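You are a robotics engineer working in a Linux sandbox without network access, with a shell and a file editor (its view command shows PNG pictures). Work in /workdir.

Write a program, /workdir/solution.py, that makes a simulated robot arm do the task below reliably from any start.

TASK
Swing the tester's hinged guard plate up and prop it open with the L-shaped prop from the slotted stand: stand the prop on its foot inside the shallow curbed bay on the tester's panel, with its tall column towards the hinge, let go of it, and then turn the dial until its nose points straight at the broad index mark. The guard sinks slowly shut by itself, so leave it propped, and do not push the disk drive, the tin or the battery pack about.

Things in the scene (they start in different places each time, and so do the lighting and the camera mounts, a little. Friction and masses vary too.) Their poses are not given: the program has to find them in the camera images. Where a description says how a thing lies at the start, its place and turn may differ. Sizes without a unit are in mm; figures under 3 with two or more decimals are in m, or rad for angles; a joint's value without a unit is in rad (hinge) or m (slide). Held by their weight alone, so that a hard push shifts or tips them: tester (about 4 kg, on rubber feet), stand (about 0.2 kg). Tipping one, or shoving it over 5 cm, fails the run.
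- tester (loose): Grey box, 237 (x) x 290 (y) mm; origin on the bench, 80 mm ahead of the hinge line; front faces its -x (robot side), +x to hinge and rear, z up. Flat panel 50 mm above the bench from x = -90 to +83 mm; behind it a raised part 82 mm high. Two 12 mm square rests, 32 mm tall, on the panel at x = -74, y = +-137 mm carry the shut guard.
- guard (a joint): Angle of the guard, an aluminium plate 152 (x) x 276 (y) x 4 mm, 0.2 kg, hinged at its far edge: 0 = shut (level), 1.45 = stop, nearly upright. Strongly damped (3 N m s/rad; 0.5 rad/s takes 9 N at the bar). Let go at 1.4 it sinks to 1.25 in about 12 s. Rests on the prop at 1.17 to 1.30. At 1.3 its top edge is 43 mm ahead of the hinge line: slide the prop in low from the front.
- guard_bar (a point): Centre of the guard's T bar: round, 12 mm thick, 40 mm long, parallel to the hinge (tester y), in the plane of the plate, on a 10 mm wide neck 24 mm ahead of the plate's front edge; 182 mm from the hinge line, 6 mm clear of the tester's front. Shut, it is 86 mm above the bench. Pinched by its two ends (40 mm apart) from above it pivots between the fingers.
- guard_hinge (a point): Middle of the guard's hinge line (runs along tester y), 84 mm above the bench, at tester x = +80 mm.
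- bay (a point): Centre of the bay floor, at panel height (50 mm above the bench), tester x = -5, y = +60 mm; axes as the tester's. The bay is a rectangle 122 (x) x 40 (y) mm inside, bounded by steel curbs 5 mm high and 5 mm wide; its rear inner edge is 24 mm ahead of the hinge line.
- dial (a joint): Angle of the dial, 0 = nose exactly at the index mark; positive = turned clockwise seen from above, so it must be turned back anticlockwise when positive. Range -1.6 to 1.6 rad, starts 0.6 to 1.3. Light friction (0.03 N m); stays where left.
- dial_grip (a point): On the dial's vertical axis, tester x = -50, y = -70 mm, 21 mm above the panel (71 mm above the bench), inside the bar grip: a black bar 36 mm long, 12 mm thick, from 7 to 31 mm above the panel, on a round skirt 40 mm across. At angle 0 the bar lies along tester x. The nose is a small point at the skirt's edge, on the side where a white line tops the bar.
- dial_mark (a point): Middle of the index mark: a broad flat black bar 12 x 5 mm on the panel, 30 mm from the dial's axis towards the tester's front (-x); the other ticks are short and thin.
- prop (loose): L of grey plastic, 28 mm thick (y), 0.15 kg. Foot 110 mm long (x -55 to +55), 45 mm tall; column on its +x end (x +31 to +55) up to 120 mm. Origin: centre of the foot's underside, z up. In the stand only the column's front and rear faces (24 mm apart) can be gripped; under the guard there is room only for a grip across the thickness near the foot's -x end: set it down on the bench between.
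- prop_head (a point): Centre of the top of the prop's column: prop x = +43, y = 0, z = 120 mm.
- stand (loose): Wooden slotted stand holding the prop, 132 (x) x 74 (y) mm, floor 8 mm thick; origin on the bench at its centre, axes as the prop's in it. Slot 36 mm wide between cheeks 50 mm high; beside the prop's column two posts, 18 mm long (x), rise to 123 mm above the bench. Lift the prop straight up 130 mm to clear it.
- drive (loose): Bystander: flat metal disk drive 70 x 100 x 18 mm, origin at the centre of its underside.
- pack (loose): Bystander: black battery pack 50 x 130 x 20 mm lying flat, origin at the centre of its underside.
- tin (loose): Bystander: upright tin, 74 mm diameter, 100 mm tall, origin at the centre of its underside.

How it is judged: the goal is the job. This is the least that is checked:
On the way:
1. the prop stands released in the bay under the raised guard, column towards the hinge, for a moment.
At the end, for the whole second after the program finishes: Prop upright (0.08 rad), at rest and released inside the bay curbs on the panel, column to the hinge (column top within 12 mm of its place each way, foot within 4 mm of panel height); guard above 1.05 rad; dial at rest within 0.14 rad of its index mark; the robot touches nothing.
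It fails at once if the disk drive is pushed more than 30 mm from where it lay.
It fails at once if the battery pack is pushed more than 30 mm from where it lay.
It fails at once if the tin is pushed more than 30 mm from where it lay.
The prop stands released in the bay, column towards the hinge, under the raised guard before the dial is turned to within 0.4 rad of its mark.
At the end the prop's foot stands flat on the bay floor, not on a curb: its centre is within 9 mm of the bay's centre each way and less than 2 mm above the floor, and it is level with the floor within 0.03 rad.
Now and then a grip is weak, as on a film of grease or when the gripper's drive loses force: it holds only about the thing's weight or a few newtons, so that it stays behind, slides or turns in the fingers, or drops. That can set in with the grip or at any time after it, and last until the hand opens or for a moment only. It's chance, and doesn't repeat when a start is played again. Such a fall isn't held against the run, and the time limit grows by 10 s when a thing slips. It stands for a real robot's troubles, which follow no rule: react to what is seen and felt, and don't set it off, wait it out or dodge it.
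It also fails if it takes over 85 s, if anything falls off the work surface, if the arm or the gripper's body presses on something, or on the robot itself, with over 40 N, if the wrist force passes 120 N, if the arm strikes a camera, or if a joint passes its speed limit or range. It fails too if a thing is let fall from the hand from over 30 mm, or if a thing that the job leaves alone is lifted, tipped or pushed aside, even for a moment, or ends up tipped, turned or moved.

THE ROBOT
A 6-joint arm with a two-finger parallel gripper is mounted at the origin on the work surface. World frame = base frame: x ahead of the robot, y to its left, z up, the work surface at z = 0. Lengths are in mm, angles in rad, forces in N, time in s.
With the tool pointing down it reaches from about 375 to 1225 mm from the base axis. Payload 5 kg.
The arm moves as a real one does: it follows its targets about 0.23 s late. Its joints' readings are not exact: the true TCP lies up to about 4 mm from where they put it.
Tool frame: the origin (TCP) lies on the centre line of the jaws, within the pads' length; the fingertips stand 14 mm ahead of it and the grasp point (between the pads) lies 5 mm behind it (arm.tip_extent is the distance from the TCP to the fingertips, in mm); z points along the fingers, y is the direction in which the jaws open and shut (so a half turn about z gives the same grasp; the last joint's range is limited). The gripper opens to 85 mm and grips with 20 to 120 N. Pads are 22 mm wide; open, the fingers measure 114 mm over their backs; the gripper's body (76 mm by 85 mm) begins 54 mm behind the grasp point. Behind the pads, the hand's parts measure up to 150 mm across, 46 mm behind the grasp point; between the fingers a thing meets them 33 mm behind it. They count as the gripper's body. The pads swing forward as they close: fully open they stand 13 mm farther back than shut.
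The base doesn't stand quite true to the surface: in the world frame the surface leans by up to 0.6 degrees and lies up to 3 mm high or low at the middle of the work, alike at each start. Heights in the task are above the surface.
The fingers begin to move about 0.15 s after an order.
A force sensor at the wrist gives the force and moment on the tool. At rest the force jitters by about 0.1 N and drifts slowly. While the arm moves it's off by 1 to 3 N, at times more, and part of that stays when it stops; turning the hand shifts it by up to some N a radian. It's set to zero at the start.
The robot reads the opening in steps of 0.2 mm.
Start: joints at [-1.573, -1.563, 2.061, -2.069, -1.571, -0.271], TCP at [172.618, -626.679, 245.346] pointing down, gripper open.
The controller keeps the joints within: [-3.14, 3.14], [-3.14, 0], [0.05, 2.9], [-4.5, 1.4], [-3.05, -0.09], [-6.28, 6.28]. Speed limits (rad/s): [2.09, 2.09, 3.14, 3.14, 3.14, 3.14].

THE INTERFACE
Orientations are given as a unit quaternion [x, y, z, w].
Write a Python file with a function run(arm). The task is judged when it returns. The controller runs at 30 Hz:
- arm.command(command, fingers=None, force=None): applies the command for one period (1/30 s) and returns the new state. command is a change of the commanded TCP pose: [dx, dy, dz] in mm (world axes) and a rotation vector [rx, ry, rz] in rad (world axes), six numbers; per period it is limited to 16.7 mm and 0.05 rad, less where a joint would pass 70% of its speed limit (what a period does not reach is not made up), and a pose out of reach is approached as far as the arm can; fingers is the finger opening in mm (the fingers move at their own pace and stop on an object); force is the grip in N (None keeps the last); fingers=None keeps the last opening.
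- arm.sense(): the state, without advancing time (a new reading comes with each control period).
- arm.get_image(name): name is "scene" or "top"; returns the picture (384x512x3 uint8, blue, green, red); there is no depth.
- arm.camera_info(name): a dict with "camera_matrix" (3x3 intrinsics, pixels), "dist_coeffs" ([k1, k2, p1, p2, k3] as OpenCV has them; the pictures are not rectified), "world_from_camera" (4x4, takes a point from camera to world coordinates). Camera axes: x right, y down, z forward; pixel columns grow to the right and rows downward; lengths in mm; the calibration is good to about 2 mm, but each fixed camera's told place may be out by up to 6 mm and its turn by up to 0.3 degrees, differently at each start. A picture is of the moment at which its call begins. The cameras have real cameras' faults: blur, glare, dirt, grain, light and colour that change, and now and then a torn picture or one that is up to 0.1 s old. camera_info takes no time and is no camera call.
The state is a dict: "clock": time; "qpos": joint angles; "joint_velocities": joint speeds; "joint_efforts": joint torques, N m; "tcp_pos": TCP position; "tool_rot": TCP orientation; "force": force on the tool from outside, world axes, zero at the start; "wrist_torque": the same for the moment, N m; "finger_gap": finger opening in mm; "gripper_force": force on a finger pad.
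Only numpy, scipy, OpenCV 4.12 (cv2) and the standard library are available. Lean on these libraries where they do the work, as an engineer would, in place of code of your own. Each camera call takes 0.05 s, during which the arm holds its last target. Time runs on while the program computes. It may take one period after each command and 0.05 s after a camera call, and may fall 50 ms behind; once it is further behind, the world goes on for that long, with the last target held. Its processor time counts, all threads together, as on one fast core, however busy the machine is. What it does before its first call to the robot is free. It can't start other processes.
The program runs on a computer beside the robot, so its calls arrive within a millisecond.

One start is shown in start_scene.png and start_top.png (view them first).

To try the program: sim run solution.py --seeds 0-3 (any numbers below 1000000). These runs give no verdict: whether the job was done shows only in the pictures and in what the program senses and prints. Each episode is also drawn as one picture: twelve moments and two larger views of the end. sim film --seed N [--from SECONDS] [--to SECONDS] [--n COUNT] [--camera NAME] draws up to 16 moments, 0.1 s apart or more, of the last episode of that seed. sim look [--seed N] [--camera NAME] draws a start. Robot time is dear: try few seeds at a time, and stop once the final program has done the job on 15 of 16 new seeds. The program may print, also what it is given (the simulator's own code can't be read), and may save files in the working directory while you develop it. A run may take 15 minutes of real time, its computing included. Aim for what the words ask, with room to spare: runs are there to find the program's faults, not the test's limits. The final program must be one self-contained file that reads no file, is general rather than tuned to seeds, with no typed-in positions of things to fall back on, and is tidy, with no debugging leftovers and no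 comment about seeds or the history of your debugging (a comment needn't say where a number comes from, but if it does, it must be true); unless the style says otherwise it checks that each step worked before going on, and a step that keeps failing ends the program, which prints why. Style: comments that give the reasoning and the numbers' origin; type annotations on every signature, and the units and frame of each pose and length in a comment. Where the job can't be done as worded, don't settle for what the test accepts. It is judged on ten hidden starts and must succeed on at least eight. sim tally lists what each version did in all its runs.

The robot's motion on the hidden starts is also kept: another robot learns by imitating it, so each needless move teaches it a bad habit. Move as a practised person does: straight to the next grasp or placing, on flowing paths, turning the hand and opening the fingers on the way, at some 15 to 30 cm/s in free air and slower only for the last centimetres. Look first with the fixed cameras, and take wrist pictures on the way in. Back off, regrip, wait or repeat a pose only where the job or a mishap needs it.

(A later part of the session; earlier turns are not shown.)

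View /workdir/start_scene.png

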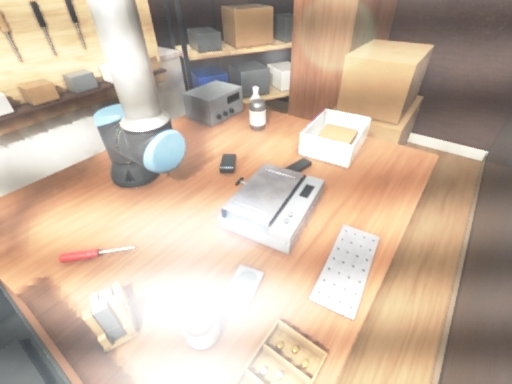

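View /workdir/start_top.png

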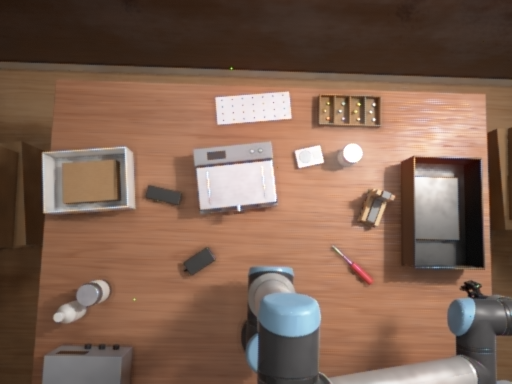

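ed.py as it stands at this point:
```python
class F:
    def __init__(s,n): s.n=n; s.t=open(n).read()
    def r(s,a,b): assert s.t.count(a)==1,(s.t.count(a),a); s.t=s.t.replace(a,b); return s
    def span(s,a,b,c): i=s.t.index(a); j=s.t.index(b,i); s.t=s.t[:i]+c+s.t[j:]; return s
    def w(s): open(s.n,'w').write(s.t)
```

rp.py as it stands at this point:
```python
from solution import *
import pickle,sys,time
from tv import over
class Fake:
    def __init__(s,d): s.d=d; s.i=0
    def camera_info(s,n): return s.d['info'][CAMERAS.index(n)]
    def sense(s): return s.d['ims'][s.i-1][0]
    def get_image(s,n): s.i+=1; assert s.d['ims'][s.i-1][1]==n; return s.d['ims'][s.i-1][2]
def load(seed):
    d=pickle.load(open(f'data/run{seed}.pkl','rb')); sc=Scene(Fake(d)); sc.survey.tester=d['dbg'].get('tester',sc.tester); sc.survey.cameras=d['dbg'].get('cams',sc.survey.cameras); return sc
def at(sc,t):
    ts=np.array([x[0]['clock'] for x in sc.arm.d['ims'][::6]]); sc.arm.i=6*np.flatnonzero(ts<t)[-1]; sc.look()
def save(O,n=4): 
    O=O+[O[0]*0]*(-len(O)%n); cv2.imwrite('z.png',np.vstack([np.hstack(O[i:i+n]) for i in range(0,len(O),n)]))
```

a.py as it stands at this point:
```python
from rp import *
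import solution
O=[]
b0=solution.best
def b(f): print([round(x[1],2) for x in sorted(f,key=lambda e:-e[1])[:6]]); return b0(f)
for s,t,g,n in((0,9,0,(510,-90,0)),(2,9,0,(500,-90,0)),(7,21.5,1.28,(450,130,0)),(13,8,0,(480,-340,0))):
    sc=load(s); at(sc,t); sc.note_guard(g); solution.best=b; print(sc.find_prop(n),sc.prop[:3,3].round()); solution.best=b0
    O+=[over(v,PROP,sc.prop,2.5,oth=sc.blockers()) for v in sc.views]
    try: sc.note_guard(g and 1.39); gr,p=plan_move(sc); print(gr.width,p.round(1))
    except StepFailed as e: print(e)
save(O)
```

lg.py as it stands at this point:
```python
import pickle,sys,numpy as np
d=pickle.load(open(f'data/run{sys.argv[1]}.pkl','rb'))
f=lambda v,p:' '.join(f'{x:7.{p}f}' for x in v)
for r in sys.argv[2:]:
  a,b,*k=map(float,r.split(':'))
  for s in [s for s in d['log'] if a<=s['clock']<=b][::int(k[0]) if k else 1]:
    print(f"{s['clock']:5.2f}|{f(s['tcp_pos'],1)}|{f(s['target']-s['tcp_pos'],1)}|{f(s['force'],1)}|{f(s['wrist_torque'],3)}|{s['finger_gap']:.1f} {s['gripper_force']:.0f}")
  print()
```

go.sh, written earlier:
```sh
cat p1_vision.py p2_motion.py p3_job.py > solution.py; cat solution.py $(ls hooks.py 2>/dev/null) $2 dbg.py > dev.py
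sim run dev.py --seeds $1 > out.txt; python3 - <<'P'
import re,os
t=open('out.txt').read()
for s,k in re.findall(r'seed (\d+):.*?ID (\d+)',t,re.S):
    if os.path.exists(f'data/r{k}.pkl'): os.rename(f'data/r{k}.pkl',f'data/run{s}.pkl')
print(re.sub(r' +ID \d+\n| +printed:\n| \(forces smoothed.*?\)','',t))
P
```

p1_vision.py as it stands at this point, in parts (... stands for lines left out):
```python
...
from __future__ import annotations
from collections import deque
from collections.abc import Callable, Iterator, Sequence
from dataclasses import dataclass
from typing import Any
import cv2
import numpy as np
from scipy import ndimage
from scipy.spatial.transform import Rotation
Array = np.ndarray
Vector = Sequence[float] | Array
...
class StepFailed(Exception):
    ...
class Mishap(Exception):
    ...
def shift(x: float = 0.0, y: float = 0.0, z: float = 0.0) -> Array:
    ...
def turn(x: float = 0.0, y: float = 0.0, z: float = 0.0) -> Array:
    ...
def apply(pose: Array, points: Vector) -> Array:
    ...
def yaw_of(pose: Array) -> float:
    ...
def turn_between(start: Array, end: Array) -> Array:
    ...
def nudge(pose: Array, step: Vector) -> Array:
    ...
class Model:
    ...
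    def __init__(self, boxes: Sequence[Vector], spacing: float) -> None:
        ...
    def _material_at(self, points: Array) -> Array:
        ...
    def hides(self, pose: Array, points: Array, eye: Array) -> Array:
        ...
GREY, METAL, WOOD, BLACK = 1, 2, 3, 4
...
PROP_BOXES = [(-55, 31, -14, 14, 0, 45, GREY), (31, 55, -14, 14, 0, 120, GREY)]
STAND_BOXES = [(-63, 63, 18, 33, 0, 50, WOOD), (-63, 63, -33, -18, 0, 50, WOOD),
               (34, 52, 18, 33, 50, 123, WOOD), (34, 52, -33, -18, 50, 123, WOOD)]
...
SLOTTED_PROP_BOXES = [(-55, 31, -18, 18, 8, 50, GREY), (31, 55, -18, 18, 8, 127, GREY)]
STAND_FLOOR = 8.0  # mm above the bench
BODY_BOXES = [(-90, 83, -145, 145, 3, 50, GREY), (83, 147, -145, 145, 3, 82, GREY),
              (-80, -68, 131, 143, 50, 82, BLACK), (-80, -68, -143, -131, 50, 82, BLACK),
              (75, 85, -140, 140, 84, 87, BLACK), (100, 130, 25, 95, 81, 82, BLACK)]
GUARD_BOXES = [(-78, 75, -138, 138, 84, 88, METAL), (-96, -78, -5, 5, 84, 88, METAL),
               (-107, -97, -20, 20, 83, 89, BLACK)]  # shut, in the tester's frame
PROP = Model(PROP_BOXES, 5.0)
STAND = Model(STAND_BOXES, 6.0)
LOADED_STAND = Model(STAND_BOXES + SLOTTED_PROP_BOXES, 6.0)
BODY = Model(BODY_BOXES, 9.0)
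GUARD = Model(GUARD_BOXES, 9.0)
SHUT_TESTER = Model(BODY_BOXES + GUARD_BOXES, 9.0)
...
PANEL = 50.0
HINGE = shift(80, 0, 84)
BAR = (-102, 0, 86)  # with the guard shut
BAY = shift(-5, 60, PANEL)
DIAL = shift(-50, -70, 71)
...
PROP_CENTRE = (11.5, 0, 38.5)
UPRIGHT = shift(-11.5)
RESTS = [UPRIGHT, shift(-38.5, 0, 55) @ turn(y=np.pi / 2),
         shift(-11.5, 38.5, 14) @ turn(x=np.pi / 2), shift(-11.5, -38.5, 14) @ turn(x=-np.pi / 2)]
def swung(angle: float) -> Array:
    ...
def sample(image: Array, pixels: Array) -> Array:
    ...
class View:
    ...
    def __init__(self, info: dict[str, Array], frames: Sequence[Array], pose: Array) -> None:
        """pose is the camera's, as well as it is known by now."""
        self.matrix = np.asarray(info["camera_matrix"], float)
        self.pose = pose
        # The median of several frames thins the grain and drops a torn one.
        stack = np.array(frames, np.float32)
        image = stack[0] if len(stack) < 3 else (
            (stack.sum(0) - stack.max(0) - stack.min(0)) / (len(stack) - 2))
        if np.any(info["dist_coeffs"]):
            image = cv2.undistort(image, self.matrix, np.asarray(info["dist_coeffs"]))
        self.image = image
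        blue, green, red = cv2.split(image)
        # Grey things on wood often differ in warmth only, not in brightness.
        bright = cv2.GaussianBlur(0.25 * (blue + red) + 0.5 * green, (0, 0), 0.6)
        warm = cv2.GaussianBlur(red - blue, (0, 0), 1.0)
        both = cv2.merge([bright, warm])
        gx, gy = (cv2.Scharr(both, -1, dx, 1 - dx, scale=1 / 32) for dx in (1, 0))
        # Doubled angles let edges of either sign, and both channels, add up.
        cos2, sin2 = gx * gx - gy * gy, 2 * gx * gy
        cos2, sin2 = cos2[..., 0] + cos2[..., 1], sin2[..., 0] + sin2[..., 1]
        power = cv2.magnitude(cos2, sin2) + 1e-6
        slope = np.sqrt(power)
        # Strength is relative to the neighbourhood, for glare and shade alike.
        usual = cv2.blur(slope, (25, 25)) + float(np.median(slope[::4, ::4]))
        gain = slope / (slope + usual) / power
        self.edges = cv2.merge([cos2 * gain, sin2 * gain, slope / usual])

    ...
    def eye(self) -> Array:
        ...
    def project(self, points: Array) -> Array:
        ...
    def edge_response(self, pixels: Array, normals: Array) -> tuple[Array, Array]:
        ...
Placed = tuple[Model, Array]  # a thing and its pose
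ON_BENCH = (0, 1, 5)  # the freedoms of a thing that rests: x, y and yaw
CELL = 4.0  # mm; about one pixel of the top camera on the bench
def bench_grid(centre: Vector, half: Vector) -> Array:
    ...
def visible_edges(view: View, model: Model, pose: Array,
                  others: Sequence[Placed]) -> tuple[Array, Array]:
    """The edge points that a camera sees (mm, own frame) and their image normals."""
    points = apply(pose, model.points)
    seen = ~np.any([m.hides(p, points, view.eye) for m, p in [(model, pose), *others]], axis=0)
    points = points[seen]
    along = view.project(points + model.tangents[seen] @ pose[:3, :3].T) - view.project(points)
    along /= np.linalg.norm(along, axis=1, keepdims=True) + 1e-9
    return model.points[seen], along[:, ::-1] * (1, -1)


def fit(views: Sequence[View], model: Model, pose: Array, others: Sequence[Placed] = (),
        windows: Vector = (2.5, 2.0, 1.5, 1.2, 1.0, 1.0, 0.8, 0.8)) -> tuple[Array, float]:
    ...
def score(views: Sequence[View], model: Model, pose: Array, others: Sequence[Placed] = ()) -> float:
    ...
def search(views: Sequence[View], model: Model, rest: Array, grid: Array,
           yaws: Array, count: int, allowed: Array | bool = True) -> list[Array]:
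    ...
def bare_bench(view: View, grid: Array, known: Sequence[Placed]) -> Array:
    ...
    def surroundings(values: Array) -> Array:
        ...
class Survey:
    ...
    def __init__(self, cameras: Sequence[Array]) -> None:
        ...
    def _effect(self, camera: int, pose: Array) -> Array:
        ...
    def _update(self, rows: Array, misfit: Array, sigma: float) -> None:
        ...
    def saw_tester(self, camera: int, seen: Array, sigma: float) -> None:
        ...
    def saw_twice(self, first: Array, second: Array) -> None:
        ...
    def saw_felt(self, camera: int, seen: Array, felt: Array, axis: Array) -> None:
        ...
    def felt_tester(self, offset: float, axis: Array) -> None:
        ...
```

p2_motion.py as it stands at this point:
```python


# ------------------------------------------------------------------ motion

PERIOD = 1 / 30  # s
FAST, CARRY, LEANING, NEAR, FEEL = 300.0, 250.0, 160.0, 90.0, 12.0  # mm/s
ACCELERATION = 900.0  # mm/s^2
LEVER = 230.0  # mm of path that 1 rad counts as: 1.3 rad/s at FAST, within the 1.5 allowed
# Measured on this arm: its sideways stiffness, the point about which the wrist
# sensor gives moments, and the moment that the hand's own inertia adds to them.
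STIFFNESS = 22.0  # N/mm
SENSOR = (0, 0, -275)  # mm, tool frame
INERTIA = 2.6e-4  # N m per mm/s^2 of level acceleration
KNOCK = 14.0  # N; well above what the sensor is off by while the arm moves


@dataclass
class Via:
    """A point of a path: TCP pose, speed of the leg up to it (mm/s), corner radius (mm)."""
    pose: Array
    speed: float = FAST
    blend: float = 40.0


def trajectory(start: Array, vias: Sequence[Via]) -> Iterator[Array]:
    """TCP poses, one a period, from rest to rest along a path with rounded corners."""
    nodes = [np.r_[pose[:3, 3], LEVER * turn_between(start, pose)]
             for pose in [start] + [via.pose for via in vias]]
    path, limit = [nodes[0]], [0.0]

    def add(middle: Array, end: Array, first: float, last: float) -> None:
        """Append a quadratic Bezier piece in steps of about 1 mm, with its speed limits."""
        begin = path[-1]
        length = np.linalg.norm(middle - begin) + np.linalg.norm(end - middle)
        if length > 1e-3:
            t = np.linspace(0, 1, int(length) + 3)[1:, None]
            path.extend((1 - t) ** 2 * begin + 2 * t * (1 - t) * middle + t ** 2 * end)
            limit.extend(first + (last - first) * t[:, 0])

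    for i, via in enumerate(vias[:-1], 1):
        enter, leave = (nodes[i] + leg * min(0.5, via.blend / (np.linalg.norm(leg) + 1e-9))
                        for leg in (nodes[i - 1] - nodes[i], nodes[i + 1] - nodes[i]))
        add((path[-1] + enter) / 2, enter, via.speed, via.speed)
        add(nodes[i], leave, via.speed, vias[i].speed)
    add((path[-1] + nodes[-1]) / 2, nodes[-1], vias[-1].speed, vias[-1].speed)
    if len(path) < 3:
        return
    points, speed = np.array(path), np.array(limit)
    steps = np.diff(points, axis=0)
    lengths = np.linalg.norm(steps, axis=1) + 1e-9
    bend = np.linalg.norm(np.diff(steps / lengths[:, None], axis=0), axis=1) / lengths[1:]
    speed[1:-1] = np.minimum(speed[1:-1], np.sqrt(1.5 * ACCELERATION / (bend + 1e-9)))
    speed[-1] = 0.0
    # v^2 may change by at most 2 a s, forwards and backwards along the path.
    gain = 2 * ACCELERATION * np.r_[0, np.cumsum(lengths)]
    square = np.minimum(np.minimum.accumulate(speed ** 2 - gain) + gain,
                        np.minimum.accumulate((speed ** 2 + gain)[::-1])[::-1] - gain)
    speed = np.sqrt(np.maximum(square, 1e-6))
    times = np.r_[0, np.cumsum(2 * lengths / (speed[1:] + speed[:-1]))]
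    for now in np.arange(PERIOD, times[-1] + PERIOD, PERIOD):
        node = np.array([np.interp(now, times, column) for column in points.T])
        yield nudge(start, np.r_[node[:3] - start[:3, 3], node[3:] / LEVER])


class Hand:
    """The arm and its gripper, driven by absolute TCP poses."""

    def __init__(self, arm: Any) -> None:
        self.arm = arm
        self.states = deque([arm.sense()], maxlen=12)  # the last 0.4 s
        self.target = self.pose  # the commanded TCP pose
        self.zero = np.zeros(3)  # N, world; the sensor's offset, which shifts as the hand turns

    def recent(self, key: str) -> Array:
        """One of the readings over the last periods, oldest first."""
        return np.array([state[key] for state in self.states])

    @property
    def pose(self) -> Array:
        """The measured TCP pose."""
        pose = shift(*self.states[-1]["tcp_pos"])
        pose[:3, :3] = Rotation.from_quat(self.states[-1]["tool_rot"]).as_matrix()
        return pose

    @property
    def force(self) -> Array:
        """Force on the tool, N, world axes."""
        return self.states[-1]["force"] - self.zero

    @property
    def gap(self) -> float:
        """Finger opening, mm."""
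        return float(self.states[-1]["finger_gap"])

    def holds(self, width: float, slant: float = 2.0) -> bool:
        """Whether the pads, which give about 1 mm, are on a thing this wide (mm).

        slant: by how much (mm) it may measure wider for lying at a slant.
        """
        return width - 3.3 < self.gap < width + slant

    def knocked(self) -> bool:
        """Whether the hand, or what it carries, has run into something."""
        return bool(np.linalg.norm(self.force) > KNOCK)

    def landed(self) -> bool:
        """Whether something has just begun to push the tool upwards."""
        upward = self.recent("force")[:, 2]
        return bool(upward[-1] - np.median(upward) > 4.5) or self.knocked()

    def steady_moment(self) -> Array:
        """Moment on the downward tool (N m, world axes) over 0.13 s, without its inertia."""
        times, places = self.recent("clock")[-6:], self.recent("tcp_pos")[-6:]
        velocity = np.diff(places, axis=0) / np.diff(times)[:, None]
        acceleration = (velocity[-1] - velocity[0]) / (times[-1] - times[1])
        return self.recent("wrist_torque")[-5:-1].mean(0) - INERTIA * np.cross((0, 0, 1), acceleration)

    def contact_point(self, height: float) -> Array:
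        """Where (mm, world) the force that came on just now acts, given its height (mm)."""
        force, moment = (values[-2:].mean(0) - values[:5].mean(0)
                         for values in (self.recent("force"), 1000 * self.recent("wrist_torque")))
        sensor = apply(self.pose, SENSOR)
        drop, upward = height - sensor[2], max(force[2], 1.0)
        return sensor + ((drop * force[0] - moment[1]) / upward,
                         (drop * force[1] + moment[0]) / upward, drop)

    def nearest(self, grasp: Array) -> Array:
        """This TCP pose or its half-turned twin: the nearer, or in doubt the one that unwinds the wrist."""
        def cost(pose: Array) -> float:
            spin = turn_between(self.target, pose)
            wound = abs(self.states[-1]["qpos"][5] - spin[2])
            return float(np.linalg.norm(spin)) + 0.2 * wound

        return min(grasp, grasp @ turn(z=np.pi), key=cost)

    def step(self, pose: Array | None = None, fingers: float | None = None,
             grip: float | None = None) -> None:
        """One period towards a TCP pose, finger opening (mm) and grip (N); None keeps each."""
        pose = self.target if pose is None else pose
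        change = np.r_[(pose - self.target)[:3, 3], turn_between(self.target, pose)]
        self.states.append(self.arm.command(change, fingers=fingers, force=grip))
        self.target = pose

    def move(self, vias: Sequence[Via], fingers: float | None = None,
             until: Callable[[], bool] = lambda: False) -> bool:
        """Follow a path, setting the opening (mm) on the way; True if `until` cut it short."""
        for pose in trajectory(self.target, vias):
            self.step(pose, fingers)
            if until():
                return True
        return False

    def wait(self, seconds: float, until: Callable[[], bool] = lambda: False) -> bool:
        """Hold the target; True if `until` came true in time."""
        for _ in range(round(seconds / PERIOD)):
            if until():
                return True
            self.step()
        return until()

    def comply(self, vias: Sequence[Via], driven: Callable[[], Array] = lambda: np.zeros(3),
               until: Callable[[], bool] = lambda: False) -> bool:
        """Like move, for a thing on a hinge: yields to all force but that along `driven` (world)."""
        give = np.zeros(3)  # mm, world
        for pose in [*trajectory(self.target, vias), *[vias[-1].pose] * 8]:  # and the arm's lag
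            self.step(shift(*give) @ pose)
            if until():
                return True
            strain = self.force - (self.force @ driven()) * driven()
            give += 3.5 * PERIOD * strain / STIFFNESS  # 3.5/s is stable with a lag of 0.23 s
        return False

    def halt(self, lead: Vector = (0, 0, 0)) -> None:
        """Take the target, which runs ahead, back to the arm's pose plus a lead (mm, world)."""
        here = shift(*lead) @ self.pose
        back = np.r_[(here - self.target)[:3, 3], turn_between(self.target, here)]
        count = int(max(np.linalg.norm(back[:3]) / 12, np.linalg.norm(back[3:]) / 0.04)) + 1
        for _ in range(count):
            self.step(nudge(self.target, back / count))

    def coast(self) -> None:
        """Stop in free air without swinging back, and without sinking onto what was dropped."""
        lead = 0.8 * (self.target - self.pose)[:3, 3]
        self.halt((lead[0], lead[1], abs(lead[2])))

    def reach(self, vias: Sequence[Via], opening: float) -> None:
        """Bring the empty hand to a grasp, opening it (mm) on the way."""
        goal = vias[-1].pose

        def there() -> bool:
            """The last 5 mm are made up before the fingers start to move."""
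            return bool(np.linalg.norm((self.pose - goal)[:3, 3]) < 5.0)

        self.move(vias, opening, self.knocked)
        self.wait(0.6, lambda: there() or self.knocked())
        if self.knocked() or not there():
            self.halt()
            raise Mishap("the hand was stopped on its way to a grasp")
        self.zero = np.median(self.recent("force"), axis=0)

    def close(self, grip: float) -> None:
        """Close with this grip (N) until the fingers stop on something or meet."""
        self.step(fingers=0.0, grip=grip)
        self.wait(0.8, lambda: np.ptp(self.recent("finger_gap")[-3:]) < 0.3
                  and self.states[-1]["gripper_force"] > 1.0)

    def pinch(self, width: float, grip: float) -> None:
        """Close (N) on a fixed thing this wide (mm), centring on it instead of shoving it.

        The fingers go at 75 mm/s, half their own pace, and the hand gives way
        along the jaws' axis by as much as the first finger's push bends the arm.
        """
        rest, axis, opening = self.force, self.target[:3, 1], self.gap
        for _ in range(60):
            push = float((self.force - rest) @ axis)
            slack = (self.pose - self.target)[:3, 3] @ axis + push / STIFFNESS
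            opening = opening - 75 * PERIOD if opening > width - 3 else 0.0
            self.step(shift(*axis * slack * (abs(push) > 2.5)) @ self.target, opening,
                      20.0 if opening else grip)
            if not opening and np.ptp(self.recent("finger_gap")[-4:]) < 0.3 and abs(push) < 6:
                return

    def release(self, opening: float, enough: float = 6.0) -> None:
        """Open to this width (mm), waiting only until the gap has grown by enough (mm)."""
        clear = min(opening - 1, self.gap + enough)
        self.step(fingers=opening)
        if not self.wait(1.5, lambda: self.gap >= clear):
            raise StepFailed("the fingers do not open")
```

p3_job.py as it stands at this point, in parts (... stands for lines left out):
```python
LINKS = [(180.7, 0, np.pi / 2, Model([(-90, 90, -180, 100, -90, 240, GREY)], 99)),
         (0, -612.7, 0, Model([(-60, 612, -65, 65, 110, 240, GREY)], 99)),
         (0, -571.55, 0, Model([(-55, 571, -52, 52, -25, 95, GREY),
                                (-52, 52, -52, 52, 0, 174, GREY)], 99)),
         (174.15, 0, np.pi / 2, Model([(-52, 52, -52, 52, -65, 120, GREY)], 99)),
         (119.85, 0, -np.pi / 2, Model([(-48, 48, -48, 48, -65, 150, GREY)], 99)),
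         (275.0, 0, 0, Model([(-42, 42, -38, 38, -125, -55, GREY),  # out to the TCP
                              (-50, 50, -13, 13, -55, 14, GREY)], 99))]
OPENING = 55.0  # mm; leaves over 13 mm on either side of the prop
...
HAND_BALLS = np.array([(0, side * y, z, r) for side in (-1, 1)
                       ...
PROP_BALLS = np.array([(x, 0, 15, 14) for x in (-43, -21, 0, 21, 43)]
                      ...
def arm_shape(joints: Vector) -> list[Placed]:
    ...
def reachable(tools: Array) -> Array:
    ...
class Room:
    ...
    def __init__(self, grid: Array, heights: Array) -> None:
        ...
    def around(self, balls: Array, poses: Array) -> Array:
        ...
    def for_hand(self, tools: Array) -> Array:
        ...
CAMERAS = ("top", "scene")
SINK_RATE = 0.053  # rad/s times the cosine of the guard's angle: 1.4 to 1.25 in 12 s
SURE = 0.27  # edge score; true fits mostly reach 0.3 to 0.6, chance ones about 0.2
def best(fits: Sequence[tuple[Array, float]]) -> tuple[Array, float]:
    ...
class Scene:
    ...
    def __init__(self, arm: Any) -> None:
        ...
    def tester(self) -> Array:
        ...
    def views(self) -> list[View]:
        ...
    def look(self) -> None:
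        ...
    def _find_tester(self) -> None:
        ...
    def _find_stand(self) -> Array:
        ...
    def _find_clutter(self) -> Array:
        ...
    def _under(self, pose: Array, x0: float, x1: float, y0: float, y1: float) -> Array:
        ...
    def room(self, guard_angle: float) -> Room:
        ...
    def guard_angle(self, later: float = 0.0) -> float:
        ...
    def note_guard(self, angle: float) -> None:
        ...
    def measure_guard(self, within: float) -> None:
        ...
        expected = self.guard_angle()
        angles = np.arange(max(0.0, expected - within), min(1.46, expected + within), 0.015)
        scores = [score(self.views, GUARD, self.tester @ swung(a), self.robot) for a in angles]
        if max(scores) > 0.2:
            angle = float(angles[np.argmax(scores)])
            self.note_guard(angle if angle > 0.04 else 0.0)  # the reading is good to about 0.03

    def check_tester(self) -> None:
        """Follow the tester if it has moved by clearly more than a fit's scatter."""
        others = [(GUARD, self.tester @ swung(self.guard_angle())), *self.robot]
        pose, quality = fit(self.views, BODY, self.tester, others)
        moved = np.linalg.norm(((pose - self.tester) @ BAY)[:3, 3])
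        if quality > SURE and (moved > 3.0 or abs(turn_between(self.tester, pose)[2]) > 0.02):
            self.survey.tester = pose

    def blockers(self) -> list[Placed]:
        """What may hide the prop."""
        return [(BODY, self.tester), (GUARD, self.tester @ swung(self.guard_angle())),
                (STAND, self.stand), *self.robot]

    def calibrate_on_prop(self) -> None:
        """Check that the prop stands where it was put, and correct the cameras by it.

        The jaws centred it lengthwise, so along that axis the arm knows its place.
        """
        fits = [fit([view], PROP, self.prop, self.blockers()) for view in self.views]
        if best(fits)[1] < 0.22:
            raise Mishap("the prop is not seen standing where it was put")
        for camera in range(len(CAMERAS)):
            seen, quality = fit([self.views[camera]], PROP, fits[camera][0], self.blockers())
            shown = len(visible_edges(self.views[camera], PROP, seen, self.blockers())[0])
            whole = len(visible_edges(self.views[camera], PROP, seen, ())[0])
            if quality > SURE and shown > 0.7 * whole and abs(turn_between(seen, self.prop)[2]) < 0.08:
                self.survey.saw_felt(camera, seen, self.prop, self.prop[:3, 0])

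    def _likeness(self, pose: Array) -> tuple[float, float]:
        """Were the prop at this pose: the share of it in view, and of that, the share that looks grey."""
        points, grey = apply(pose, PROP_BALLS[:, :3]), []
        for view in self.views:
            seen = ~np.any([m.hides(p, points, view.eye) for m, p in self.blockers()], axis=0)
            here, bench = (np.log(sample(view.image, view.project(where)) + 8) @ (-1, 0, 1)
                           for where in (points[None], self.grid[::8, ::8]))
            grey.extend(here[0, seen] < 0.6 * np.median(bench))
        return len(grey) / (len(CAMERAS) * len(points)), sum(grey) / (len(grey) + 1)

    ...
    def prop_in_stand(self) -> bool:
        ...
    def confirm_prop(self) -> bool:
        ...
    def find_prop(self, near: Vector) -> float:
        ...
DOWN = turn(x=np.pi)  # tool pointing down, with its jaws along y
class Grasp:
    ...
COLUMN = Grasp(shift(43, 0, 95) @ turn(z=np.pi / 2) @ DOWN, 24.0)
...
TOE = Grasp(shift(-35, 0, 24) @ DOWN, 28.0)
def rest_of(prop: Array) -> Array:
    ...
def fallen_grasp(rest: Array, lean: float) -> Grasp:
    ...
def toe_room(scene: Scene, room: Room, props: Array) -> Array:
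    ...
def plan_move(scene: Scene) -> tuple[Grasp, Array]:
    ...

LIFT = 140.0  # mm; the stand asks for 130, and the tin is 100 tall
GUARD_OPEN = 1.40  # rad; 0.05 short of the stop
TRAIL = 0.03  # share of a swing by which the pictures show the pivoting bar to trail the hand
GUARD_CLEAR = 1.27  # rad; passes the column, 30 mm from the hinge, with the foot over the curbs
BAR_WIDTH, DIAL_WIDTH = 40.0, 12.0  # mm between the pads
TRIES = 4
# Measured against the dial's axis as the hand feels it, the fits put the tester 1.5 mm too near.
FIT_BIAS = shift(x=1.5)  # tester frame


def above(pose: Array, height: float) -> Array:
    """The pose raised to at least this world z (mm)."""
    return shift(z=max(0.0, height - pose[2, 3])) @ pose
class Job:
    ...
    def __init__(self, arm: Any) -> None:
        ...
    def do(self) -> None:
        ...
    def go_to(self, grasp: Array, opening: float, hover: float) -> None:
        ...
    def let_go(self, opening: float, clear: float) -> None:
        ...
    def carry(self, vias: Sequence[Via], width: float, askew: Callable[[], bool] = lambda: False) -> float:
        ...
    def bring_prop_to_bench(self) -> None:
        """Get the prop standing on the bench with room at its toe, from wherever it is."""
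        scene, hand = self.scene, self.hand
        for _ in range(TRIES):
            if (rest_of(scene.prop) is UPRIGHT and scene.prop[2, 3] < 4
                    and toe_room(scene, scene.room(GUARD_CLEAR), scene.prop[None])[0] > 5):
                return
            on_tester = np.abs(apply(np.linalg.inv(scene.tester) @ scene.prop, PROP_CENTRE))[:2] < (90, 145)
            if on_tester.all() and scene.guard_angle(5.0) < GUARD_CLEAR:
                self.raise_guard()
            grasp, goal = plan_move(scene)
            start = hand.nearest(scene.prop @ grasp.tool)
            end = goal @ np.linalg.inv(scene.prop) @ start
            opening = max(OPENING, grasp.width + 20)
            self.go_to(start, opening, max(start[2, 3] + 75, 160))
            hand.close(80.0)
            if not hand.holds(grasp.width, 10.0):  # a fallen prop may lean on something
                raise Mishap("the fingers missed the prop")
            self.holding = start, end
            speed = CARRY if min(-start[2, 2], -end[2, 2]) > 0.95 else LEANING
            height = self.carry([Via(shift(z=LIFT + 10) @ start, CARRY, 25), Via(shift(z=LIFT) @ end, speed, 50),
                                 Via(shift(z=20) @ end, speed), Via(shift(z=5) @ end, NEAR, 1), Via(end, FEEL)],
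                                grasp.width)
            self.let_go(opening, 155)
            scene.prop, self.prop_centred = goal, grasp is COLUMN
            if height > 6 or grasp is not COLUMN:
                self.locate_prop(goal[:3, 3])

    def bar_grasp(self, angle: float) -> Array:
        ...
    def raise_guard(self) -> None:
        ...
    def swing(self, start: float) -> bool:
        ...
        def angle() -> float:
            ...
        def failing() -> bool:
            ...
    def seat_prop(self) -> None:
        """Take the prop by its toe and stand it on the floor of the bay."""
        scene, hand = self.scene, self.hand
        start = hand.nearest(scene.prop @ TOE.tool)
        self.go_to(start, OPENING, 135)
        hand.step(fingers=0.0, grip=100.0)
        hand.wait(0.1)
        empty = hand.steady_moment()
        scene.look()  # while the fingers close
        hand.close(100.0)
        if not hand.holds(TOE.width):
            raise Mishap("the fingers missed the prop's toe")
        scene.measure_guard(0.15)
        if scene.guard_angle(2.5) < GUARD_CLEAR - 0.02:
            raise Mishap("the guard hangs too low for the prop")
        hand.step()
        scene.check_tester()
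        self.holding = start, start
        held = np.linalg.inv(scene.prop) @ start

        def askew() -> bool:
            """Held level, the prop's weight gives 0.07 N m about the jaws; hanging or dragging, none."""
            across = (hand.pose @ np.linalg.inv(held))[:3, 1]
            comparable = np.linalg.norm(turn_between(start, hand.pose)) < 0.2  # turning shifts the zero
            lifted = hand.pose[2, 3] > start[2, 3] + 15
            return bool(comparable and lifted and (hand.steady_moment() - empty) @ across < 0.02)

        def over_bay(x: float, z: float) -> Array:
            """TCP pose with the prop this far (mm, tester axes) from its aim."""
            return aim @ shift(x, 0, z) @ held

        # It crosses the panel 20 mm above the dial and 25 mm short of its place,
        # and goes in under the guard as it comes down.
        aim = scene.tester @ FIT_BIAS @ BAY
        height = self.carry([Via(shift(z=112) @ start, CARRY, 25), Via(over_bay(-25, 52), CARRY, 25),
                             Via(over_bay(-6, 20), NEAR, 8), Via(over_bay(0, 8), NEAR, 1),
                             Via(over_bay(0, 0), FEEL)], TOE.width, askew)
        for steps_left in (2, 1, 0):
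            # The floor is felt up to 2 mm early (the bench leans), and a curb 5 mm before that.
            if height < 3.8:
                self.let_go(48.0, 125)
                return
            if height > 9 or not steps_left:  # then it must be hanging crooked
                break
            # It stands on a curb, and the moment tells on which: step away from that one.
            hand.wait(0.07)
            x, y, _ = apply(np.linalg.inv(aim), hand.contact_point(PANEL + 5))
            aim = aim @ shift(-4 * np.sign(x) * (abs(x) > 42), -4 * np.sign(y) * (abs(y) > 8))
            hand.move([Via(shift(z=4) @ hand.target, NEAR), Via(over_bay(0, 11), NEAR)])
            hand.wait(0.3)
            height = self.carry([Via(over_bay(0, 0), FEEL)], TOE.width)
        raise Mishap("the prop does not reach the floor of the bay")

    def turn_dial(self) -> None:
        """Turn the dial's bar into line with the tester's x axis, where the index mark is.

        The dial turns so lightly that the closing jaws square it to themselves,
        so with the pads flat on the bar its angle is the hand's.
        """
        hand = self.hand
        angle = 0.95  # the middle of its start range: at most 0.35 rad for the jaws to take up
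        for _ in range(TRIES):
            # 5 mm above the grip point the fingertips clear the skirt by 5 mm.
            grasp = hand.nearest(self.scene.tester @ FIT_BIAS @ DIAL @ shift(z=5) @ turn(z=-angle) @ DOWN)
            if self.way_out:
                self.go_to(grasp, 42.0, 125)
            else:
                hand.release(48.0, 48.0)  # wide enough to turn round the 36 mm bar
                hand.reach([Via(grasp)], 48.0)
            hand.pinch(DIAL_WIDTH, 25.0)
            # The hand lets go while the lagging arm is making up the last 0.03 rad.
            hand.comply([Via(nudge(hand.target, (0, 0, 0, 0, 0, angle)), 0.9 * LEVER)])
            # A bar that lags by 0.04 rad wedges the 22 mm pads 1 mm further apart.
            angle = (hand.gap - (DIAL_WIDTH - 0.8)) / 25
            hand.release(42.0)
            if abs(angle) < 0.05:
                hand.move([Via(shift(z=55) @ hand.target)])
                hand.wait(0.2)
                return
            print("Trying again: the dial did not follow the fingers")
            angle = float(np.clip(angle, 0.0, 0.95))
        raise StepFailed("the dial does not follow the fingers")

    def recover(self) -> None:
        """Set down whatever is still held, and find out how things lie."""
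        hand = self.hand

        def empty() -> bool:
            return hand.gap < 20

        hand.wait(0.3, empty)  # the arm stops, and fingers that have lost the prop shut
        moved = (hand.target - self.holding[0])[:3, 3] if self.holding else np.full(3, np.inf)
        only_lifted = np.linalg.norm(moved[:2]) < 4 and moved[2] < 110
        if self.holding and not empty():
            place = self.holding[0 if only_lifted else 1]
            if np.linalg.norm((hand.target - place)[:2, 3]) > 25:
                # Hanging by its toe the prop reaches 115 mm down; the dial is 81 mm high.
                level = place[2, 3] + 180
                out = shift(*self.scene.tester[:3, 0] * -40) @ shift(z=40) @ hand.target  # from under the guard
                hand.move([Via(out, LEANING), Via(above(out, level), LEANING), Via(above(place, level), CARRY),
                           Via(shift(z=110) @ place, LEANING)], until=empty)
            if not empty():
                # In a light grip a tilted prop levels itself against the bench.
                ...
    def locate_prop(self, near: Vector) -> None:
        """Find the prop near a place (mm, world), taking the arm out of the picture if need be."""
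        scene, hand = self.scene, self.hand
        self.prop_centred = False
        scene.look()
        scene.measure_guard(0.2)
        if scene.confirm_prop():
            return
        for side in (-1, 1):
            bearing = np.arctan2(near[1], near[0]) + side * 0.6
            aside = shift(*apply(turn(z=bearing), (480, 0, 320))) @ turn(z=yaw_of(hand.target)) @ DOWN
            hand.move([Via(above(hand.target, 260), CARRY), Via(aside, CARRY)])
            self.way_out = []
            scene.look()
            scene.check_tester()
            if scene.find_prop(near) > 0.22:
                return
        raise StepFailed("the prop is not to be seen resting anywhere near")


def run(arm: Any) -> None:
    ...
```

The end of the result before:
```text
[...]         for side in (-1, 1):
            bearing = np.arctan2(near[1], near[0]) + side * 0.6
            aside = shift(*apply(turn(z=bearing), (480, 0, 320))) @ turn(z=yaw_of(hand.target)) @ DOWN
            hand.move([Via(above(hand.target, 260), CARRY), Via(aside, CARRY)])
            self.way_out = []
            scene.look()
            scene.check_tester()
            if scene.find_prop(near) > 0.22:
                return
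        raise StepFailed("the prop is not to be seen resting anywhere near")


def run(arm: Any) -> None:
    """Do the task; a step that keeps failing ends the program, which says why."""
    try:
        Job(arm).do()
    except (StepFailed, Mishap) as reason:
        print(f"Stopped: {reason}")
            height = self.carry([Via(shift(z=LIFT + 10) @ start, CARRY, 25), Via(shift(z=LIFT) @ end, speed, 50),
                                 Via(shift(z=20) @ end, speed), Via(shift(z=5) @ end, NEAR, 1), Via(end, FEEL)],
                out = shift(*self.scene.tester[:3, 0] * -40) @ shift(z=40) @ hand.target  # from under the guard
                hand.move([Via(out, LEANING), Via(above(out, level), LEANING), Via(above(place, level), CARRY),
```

```bash
cd /workdir; python3 - <<'E'
from ed import F
f=F('p1_vision.py')
f.r("        # Grey things on wood often","        self.burnt = cv2.erode(np.float32(np.minimum(blue, red) > 247), np.ones((5, 5)))\n        # Grey things on wood often")
f.r("    points = points[seen]\n","    seen &= sample(view.burnt, view.project(points)[None])[0] < 0.5  # glare shows nothing either way\n    points = points[seen]\n")
f.w()
F('p2_motion.py').r("KNOCK = 14.0  # N; well above what the sensor is off by while the arm moves","KNOCK = 16.0  # N; clear of the up to 10 N that the sensor is off by after a large turn").w()
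f=F('p3_job.py')
f.span("        fits = [fit([view], PROP, self.prop, self.blockers()) for","    def _likeness",'''        others, qualities, sideways = self.blockers(), [], []
        for camera in range(len(CAMERAS)):
            view = self.views[camera]
            whole = ~PROP.hides(self.prop, apply(self.prop, PROP.points), view.eye)
            if len(visible_edges(view, PROP, self.prop, others)[0]) < 0.6 * whole.sum():
                continue
            seen, quality = fit([view], PROP, fit([view], PROP, self.prop, others)[0], others)
            qualities.append(quality)
            if quality > SURE and abs(turn_between(seen, self.prop)[2]) < 0.08:
                self.survey.saw_felt(camera, seen, self.prop, self.prop[:3, 0])
                sideways.append(self.prop[:3, 1] @ (seen - self.prop)[:3, 3])
        if qualities and max(qualities) < 0.2:
            raise Mishap("the prop is not seen standing where it was put")
        if sideways:
            self.prop = self.prop @ shift(y=float(np.mean(sideways)))

''')
f.r("max(start[2, 3] + 75, 160)","max(start[2, 3] + 95, 160)")
f.span("            height = self.carry([Via(shift(z=LIFT + 10)","            self.let_go(opening, 155)",'''            height = self.carry([Via(shift(z=LIFT + 10) @ start, CARRY, 25),
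                                 Via(shift(z=LIFT) @ end, speed, 50), Via(shift(z=20) @ end, speed),
                                 Via(shift(z=5) @ end, NEAR, 1), Via(end, FEEL)], grasp.width)
''')
f.r("self.let_go(opening, 155)","self.let_go(opening, 155)  # fingertips 20 mm above the column")
f.span("                out = shift(*self.scene","            if not empty():\n                # In a light",'''                # First it comes out from under the guard.
                out = shift(*self.scene.tester[:3, 0] * -40) @ shift(z=40) @ hand.target
                hand.move([Via(out, LEANING), Via(above(out, level), LEANING),
                           Via(above(place, level), CARRY), Via(shift(z=110) @ place, LEANING)],
                          until=empty)
''')
f.r("            if scene.find_prop(near) > 0.22:","            if scene.confirm_prop() or scene.find_prop(near) > 0.22:")
f.r('''        def empty() -> bool:
''','''        def empty() -> bool:
            """The prop is nowhere thinner than 24 mm."""
''')
f.r("# Measured against the dial's axis as the hand feels it, the fits put the tester 1.5 mm too near.","# Against the dial's axis as the hand feels it, the fits put the tester about 1.5 mm too near.")
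f.r("            # The hand lets go while the lagging arm is making up the last 0.03 rad.\n","            # 0.9 rad/s leaves the hand time to yield if it is a few mm off the dial's axis.\n")
f.w()
E
bash go.sh 100-107
```

```text
seed 100: ran (26.69 s, 0.76 s of it while the program computed)
  peaks: {'wrist_N': 36.49, 'joint_speed': 0.3}
    7.4 carry h=3.9 at [457. -27.]
    10.4 saw_felt cam1 [ 2.4 -0.7]
    11.2 felt_tester 1.7
    16.7 measure_guard 1.34
    19.8 carry h=1.9 at [550. 246.]
seed 101: ran (26.37 s, 0.67 s of it while the program computed)
  peaks: {'wrist_N': 26.28, 'joint_speed': 0.31}
    7.2 carry h=0.5 at [518. -67.]
    10.2 saw_felt cam0 [ 1.3 -0. ]
    10.2 saw_felt cam1 [ 1.  -1.2]
    11.0 felt_tester 1.4
    16.5 measure_guard 1.34
    19.5 carry h=2.0 at [551. 202.]
seed 102: ran (26.38 s, 0.65 s of it while the program computed)
  peaks: {'wrist_N': 29.77, 'joint_speed': 0.35}
    6.8 carry h=0.6 at [458. -59.]
    10.0 saw_felt cam0 [ 2.1 -0.6]
    10.0 saw_felt cam1 [-0.4 -2.1]
    10.8 felt_tester 0.9
    16.3 measure_guard 1.34
    19.5 carry h=1.9 at [453. 267.]
seed 103: ran (25.97 s, 0.71 s of it while the program computed)
  peaks: {'wrist_N': 27.44, 'joint_speed': 0.32}
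    6.6 carry h=0.9 at [458. -90.]
    9.6 saw_felt cam1 [ 0.4 -0.2]
    10.4 felt_tester 1.5
    16.0 measure_guard 1.36
    19.1 carry h=1.9 at [547. 170.]
seed 104: ran (26.36 s, 0.69 s of it while the program computed)
  peaks: {'wrist_N': 29.19, 'joint_speed': 0.34}
    6.9 carry h=0.6 at [ 445. -158.]
    10.1 saw_felt cam0 [ 0.1 -3.4]
    10.1 saw_felt cam1 [-1.2 -2.9]
    10.8 felt_tester -0.0
    16.4 measure_guard 1.34
    19.5 carry h=2.1 at [490. 146.]
seed 105: ran (26.5 s, 0.67 s of it while the program computed)
  peaks: {'wrist_N': 31.49, 'joint_speed': 0.33}
    7.1 carry h=0.8 at [458. -56.]
    10.2 saw_felt cam0 [ 0.4 -0.7]
    10.2 saw_felt cam1 [-0.7 -2.4]
    10.9 felt_tester 0.7
    16.5 measure_guard 1.34
    19.5 carry h=1.9 at [495. 221.]
seed 106: ran (26.63 s, 0.73 s of it while the program computed)
  peaks: {'wrist_N': 26.38, 'joint_speed': 0.29}
    7.3 carry h=0.9 at [506. -45.]
    10.3 saw_felt cam1 [-3.5 -0.8]
    11.1 felt_tester 1.6
    16.7 measure_guard 1.36
    19.7 carry h=2.0 at [576. 220.]
seed 107: ran (27.63 s, 0.63 s of it while the program computed)
  peaks: {'wrist_N': 29.23, 'joint_speed': 0.33}
    7.0 carry h=1.2 at [470. -65.]
    10.0 saw_felt cam0 [ 4.5 -7.8]
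    10.0 saw_felt cam1 [-0.6 -9.6]
    10.8 felt_tester 2.0
    16.4 measure_guard 1.33
    TESTER MOVED (2.2,-4.4,0.0 yaw0.022 up[0. 0. 1.])
    19.1 carry h=6.6 at [504. 202.]
    20.7 carry h=2.1 at [504. 206.]
seed 100 drawn, picture: /workdir/pics/film_55_100.png
seed 101 drawn, picture: /workdir/pics/film_55_101.png
seed 102 drawn, picture: /workdir/pics/film_55_102.png
seed 103 drawn, picture: /workdir/pics/film_55_103.png
seed 104 drawn, picture: /workdir/pics/film_55_104.png
seed 105 drawn, picture: /workdir/pics/film_55_105.png
seed 106 drawn, picture: /workdir/pics/film_55_106.png
seed 107 drawn, picture: /workdir/pics/film_55_107.png
8 run
```

```bash
cd /workdir; cat > a.py <<'E'
from rp import *
O=[]
for s in list(range(100,108))+[9,5]:
    d=pickle.load(open(f'data/run{s}.pkl','rb')); sc=Scene(Fake(d)); T=sc.tester
    if s==107: O+=[over(v,LOADED_STAND,sc.stand,1.4) for v in sc.views]; print([fit([v],LOADED_STAND,sc.stand)[1] for v in sc.views])
    at(sc,23 if s==9 else 17); sc.note_guard(1.34); oth=[(GUARD,T@swung(1.34)),*sc.robot]
    r=[]
    for T0 in (T,T@shift(5),T@shift(0,5),T@turn(z=.04)):
        p,q=fit(sc.views,BODY,T0,oth); e=np.linalg.inv(T)@p; r.append(f'{e[:2,3].round(1)} {yaw_of(e):.3f} q{q:.2f} gain{q-score(sc.views,BODY,T0,oth):.3f}')
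    print(s,*r,sep=' | ')
    if s==107: O+=[over(v,BODY,T,1.2,oth=oth) for v in sc.views]
save(O)
E
python3 a.py
```

View /workdir/z.png

```text
100 | [ 1.  -2.2] 0.010 q0.50 gain0.023 | [ 1.  -2.2] 0.010 q0.50 gain0.086 | [ 1.  -2.2] 0.010 q0.50 gain0.074 | [ 0.9 -2.3] 0.011 q0.50 gain0.061
101 | [ 0.9 -0.9] 0.007 q0.52 gain0.009 | [ 0.9 -1. ] 0.007 q0.52 gain0.076 | [ 0.9 -0.9] 0.007 q0.52 gain0.038 | [ 0.7 -1. ] 0.009 q0.51 gain0.034
102 | [0.3 0.1] 0.003 q0.52 gain0.001 | [0.3 0.2] 0.003 q0.52 gain0.082 | [ 0.3 -0.1] 0.003 q0.52 gain0.044 | [0.2 0.1] 0.004 q0.52 gain0.044
103 | [-0.1  0.7] 0.001 q0.47 gain0.002 | [-0.1  0.7] 0.001 q0.47 gain0.081 | [-0.1  0.7] 0.001 q0.47 gain0.028 | [0.4 1. ] -0.006 q0.47 gain0.059
104 | [1.  0.1] -0.000 q0.51 gain0.005 | [1.  0.1] -0.000 q0.51 gain0.066 | [1.  0.2] -0.000 q0.51 gain0.036 | [0.9 0.1] -0.000 q0.51 gain0.054
105 | [0.2 0.5] -0.004 q0.53 gain-0.001 | [0.3 0.5] -0.004 q0.53 gain0.089 | [0.2 0.6] -0.004 q0.53 gain0.027 | [0.2 0.5] -0.004 q0.53 gain0.054
106 | [-0.1 -1.4] 0.004 q0.46 gain0.000 | [-0.1 -1.4] 0.004 q0.46 gain0.066 | [-0.1 -1.4] 0.004 q0.46 gain0.034 | [ 0.2 -1.2] 0.001 q0.47 gain0.049
[0.3064923779091452, 0.3927823158442031]
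107 | [ 2.  -4.3] 0.021 q0.53 gain0.060 | [ 2.1 -4.3] 0.021 q0.53 gain0.070 | [ 2.  -4.2] 0.021 q0.53 gain0.099 | [ 2.  -4.3] 0.021 q0.53 gain0.050
9 | [0.3 2. ] -0.011 q0.43 gain0.011 | [0.4 2. ] -0.011 q0.43 gain0.054 | [0.3 2. ] -0.011 q0.43 gain0.009 | [0.4 2.1] -0.013 q0.43 gain0.058
5 | [ 0.1 -1.4] 0.006 q0.40 gain0.004 | [ 0.1 -1.4] 0.006 q0.40 gain0.046 | [ 0.1 -1.4] 0.006 q0.40 gain0.037 | [ 0.2 -1.4] 0.004 q0.40 gain0.034
```

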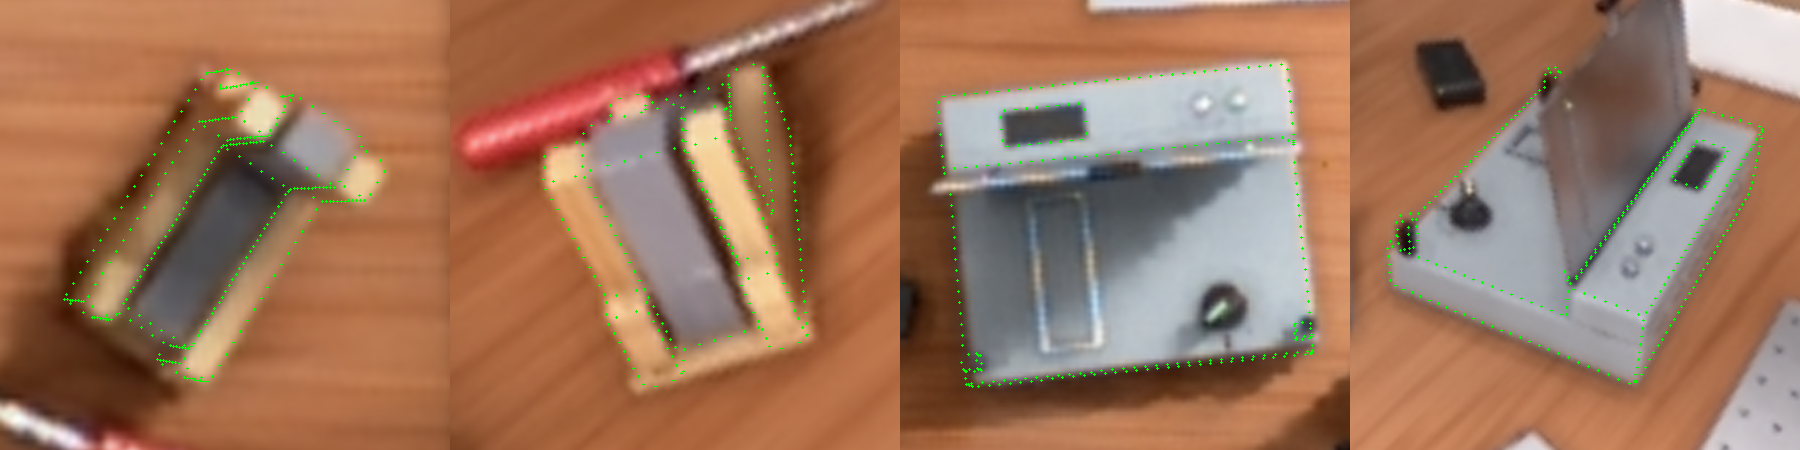

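```bash
cd /workdir; python3 - <<'E'
from ed import F
f=F('p2_motion.py')
f.span("        The fingers go at 75 mm/s","    def release(",'''        The tester slides at about 25 N and the fingers obey 0.15 s late, so they
        do the last 18 mm at 30 mm/s and wait whenever one pushes alone, while
        the hand gives way along the jaws' axis.
        """
        rest, axis, opening = self.force, self.target[:3, 1], min(self.gap, width + 18)
        for _ in range(120):
            push = float((self.force - rest) @ axis)
            alone = abs(push) > 4 and self.gap > width
            # A single finger is about half as stiff as the closed pair.
            slack = (self.pose - self.target)[:3, 3] @ axis + push / STIFFNESS * (2 if alone else 1)
            if not alone:
                opening = opening - 30 * PERIOD if opening > width - 4 else 0.0
            self.step(shift(*axis * slack * (abs(push) > 2.5)) @ self.target, opening,
                      20.0 if opening else grip)
            if not opening and np.ptp(self.recent("finger_gap")[-4:]) < 0.3 and abs(push) < 6:
                return

''')
f.r("            # A single finger is about half as stiff as the closed pair.\n","            # While the other finger is still clear, giving way by twice the bend does no harm.\n")
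f.w()
f=F('p3_job.py')
f.span("    def check_tester(","    def blockers",'''    def check_tester(self, bar_felt: bool = False) -> None:
        """Follow the tester if it has moved by clearly more than a fit's scatter.

        If its bar has just been felt, that sideways place counts for more than the pictures.
        """
        others = [(GUARD, self.tester @ swung(self.guard_angle())), *self.robot]
        pose, quality = fit(self.views, BODY, self.tester, others)
        moved = np.linalg.norm(((pose - self.tester) @ BAY)[:3, 3])
        if quality > SURE and (moved > 3.0 or abs(turn_between(self.tester, pose)[2]) > 0.015):
            sideways = apply(np.linalg.inv(pose) @ self.tester, BAR)[1]
            self.survey.tester = pose @ shift(y=sideways * bar_felt)

''')
f.r("        hand.step()\n        scene.check_tester()","        hand.step()\n        scene.check_tester(bar_felt=True)")
f.w()
E
bash go.sh 100,107; python3 a.py | grep -E '^10[07]' | cut -c1-50; python3 lg.py 107 10.2:11.6:2
```

```text
seed 100: stopped at 17.69 s: the program stopped with an error, or used up its computing time (17.69 s, 0.66 s of it while the program computed)
  peaks: {'wrist_N': 35.36, 'joint_speed': 0.3}
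    Traceback (most recent call last):
      File "/workdir/dev.py", line 1394, in run
        try: _run(p)
             ~~~~^^^
      File "/workdir/dev.py", line 1373, in run
        try: _r0(arm)
             ~~~^^^^^
      File "/workdir/dev.py", line 1347, in run
        Job(arm).do()
        ~~~~~~~~~~~^^
      File "/workdir/dev.py", line 1058, in do
        self.seat_prop()
        ~~~~~~~~~~~~~~^^
      File "/workdir/dev.py", line 1225, in seat_prop
        scene.check_tester(bar_felt=True)
        ~~~~~~~~~~~~~~~~~~^^^^^^^^^^^^^^^
    TypeError: _c() got an unexpected keyword argument 'bar_felt'
    7.4 carry h=1.1 at [457. -27.]
    10.5 saw_felt cam1 [ 2.  -1.8]
    11.8 felt_tester 3.5
    17.4 measure_guard 1.34
seed 107: stopped at 17.90 s: the program stopped with an error, or used up its computing time (17.9 s, 0.7 s of it while the program computed)
  peaks: {'wrist_N': 29.24, 'joint_speed': 0.33}
    Traceback (most recent call last):
      File "/workdir/dev.py", line 1394, in run
        try: _run(p)
             ~~~~^^^
      File "/workdir/dev.py", line 1373, in run
        try: _r0(arm)
             ~~~^^^^^
      File "/workdir/dev.py", line 1347, in run
        Job(arm).do()
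        ~~~~~~~~~~~^^
      File "/workdir/dev.py", line 1058, in do
        self.seat_prop()
        ~~~~~~~~~~~~~~^^
      File "/workdir/dev.py", line 1225, in seat_prop
        scene.check_tester(bar_felt=True)
        ~~~~~~~~~~~~~~~~~~^^^^^^^^^^^^^^^
    TypeError: _c() got an unexpected keyword argument 'bar_felt'
    7.0 carry h=1.2 at [470. -65.]
    10.1 saw_felt cam0 [ 4.6 -7.8]
    10.1 saw_felt cam1 [-0.7 -9.6]
    12.0 felt_tester 6.3
    17.6 measure_guard 1.33
seed 100 drawn, picture: /workdir/pics/film_57_100.png
seed 107 drawn, picture: /workdir/pics/film_57_107.png
2 run

100 | [ 0.6 -1. ] 0.006 q0.51 gain0.012 | [ 0.6 -1
107 | [-0.1  0.6] 0.001 q0.49 gain0.000 | [-0.   0
10.20|  450.0   138.6    86.1|   -3.5    -0.2    -0.1|    1.4     2.9    -0.1| -0.043  -0.022  -0.073|67.9 0
10.27|  449.2   138.5    86.1|   -2.7    -0.1    -0.1|    0.9     2.8    -0.2| -0.027  -0.007  -0.077|67.9 0
10.33|  448.3   138.5    86.0|   -1.8    -0.1    -0.0|    0.6     3.1    -0.0| -0.038   0.006  -0.090|67.9 0
10.40|  447.6   138.4    86.0|   -1.1    -0.1    -0.0|    0.8     2.9     0.0| -0.034   0.007  -0.075|62.2 0
10.47|  447.2   138.5    86.0|   -0.7    -0.1    -0.0|   -1.2    15.6     7.3|  3.596   0.440  -0.047|54.6 6
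10.53|  447.1   139.1    86.2|   -0.9     1.3    -0.2|   -2.6    21.6    12.6|  5.382   0.899  -0.014|52.5 9
10.60|  447.1   139.6    86.4|   -0.9     1.5    -0.4|   -4.6    23.5    18.1|  6.038   1.511   0.043|50.6 10
10.67|  447.0   140.0    86.5|   -0.8     1.0    -0.5|    0.2    13.2     9.3|  3.107   0.253  -0.051|50.2 5
10.73|  446.8   140.3    86.4|   -0.6     0.4    -0.4|    2.7     7.3     3.4|  1.252  -0.396  -0.102|50.0 2
10.80|  446.6   140.5    86.2|   -0.3    -0.0    -0.2|    1.6     4.2     0.9|  0.287  -0.156  -0.093|50.0 1
10.87|  446.3   140.5    86.1|   -0.1    -0.1    -0.1|    1.2     3.1     0.5| -0.012   0.000  -0.081|50.0 0
10.93|  446.3   140.5    86.0|   -0.0    -0.1    -0.0|   -0.2     8.5     4.2|  1.583   0.383  -0.033|49.4 3
11.00|  446.3   141.0    86.1|   -0.2     0.9    -0.1|   -4.6    20.5    12.2|  4.923   1.690   0.077|47.5 9
11.07|  446.3   141.5    86.2|   -0.4     1.6    -0.2|   -6.4    22.7    16.0|  5.721   2.131   0.110|45.6 10
11.13|  446.3   141.9    86.3|   -0.4     1.1    -0.3|   -2.5    13.0     9.4|  2.976   0.966   0.014|45.2 5
11.20|  446.3   142.2    86.2|   -0.3     0.5    -0.2|    0.7     7.2     3.4|  1.198   0.086  -0.061|45.2 2
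11.27|  446.2   142.4    86.2|   -0.2     0.2    -0.2|    1.6     4.1     0.6|  0.324  -0.126  -0.080|44.9 1
11.33|  446.1   142.5    86.1|   -0.1     0.1    -0.1|    1.1     3.0    -0.4| -0.001  -0.013  -0.079|44.9 0
11.40|  446.0   142.5    86.0|   -0.0     0.0    -0.0|    0.3     7.6     2.3|  1.294   0.282  -0.038|44.3 2
11.47|  446.0   143.0    86.1|   -0.2     0.8    -0.1|   -4.2    19.0    10.0|  4.551   1.502   0.056|42.4 8
11.53|  446.0   143.4    86.2|   -0.3     1.5    -0.2|   -6.8    22.2    16.0|  5.593   2.218   0.111|40.5 10
11.60|  446.0   143.9    86.2|   -0.3     1.1    -0.2|   -3.0    13.0    10.3|  2.994   1.187   0.031|40.1 5
```

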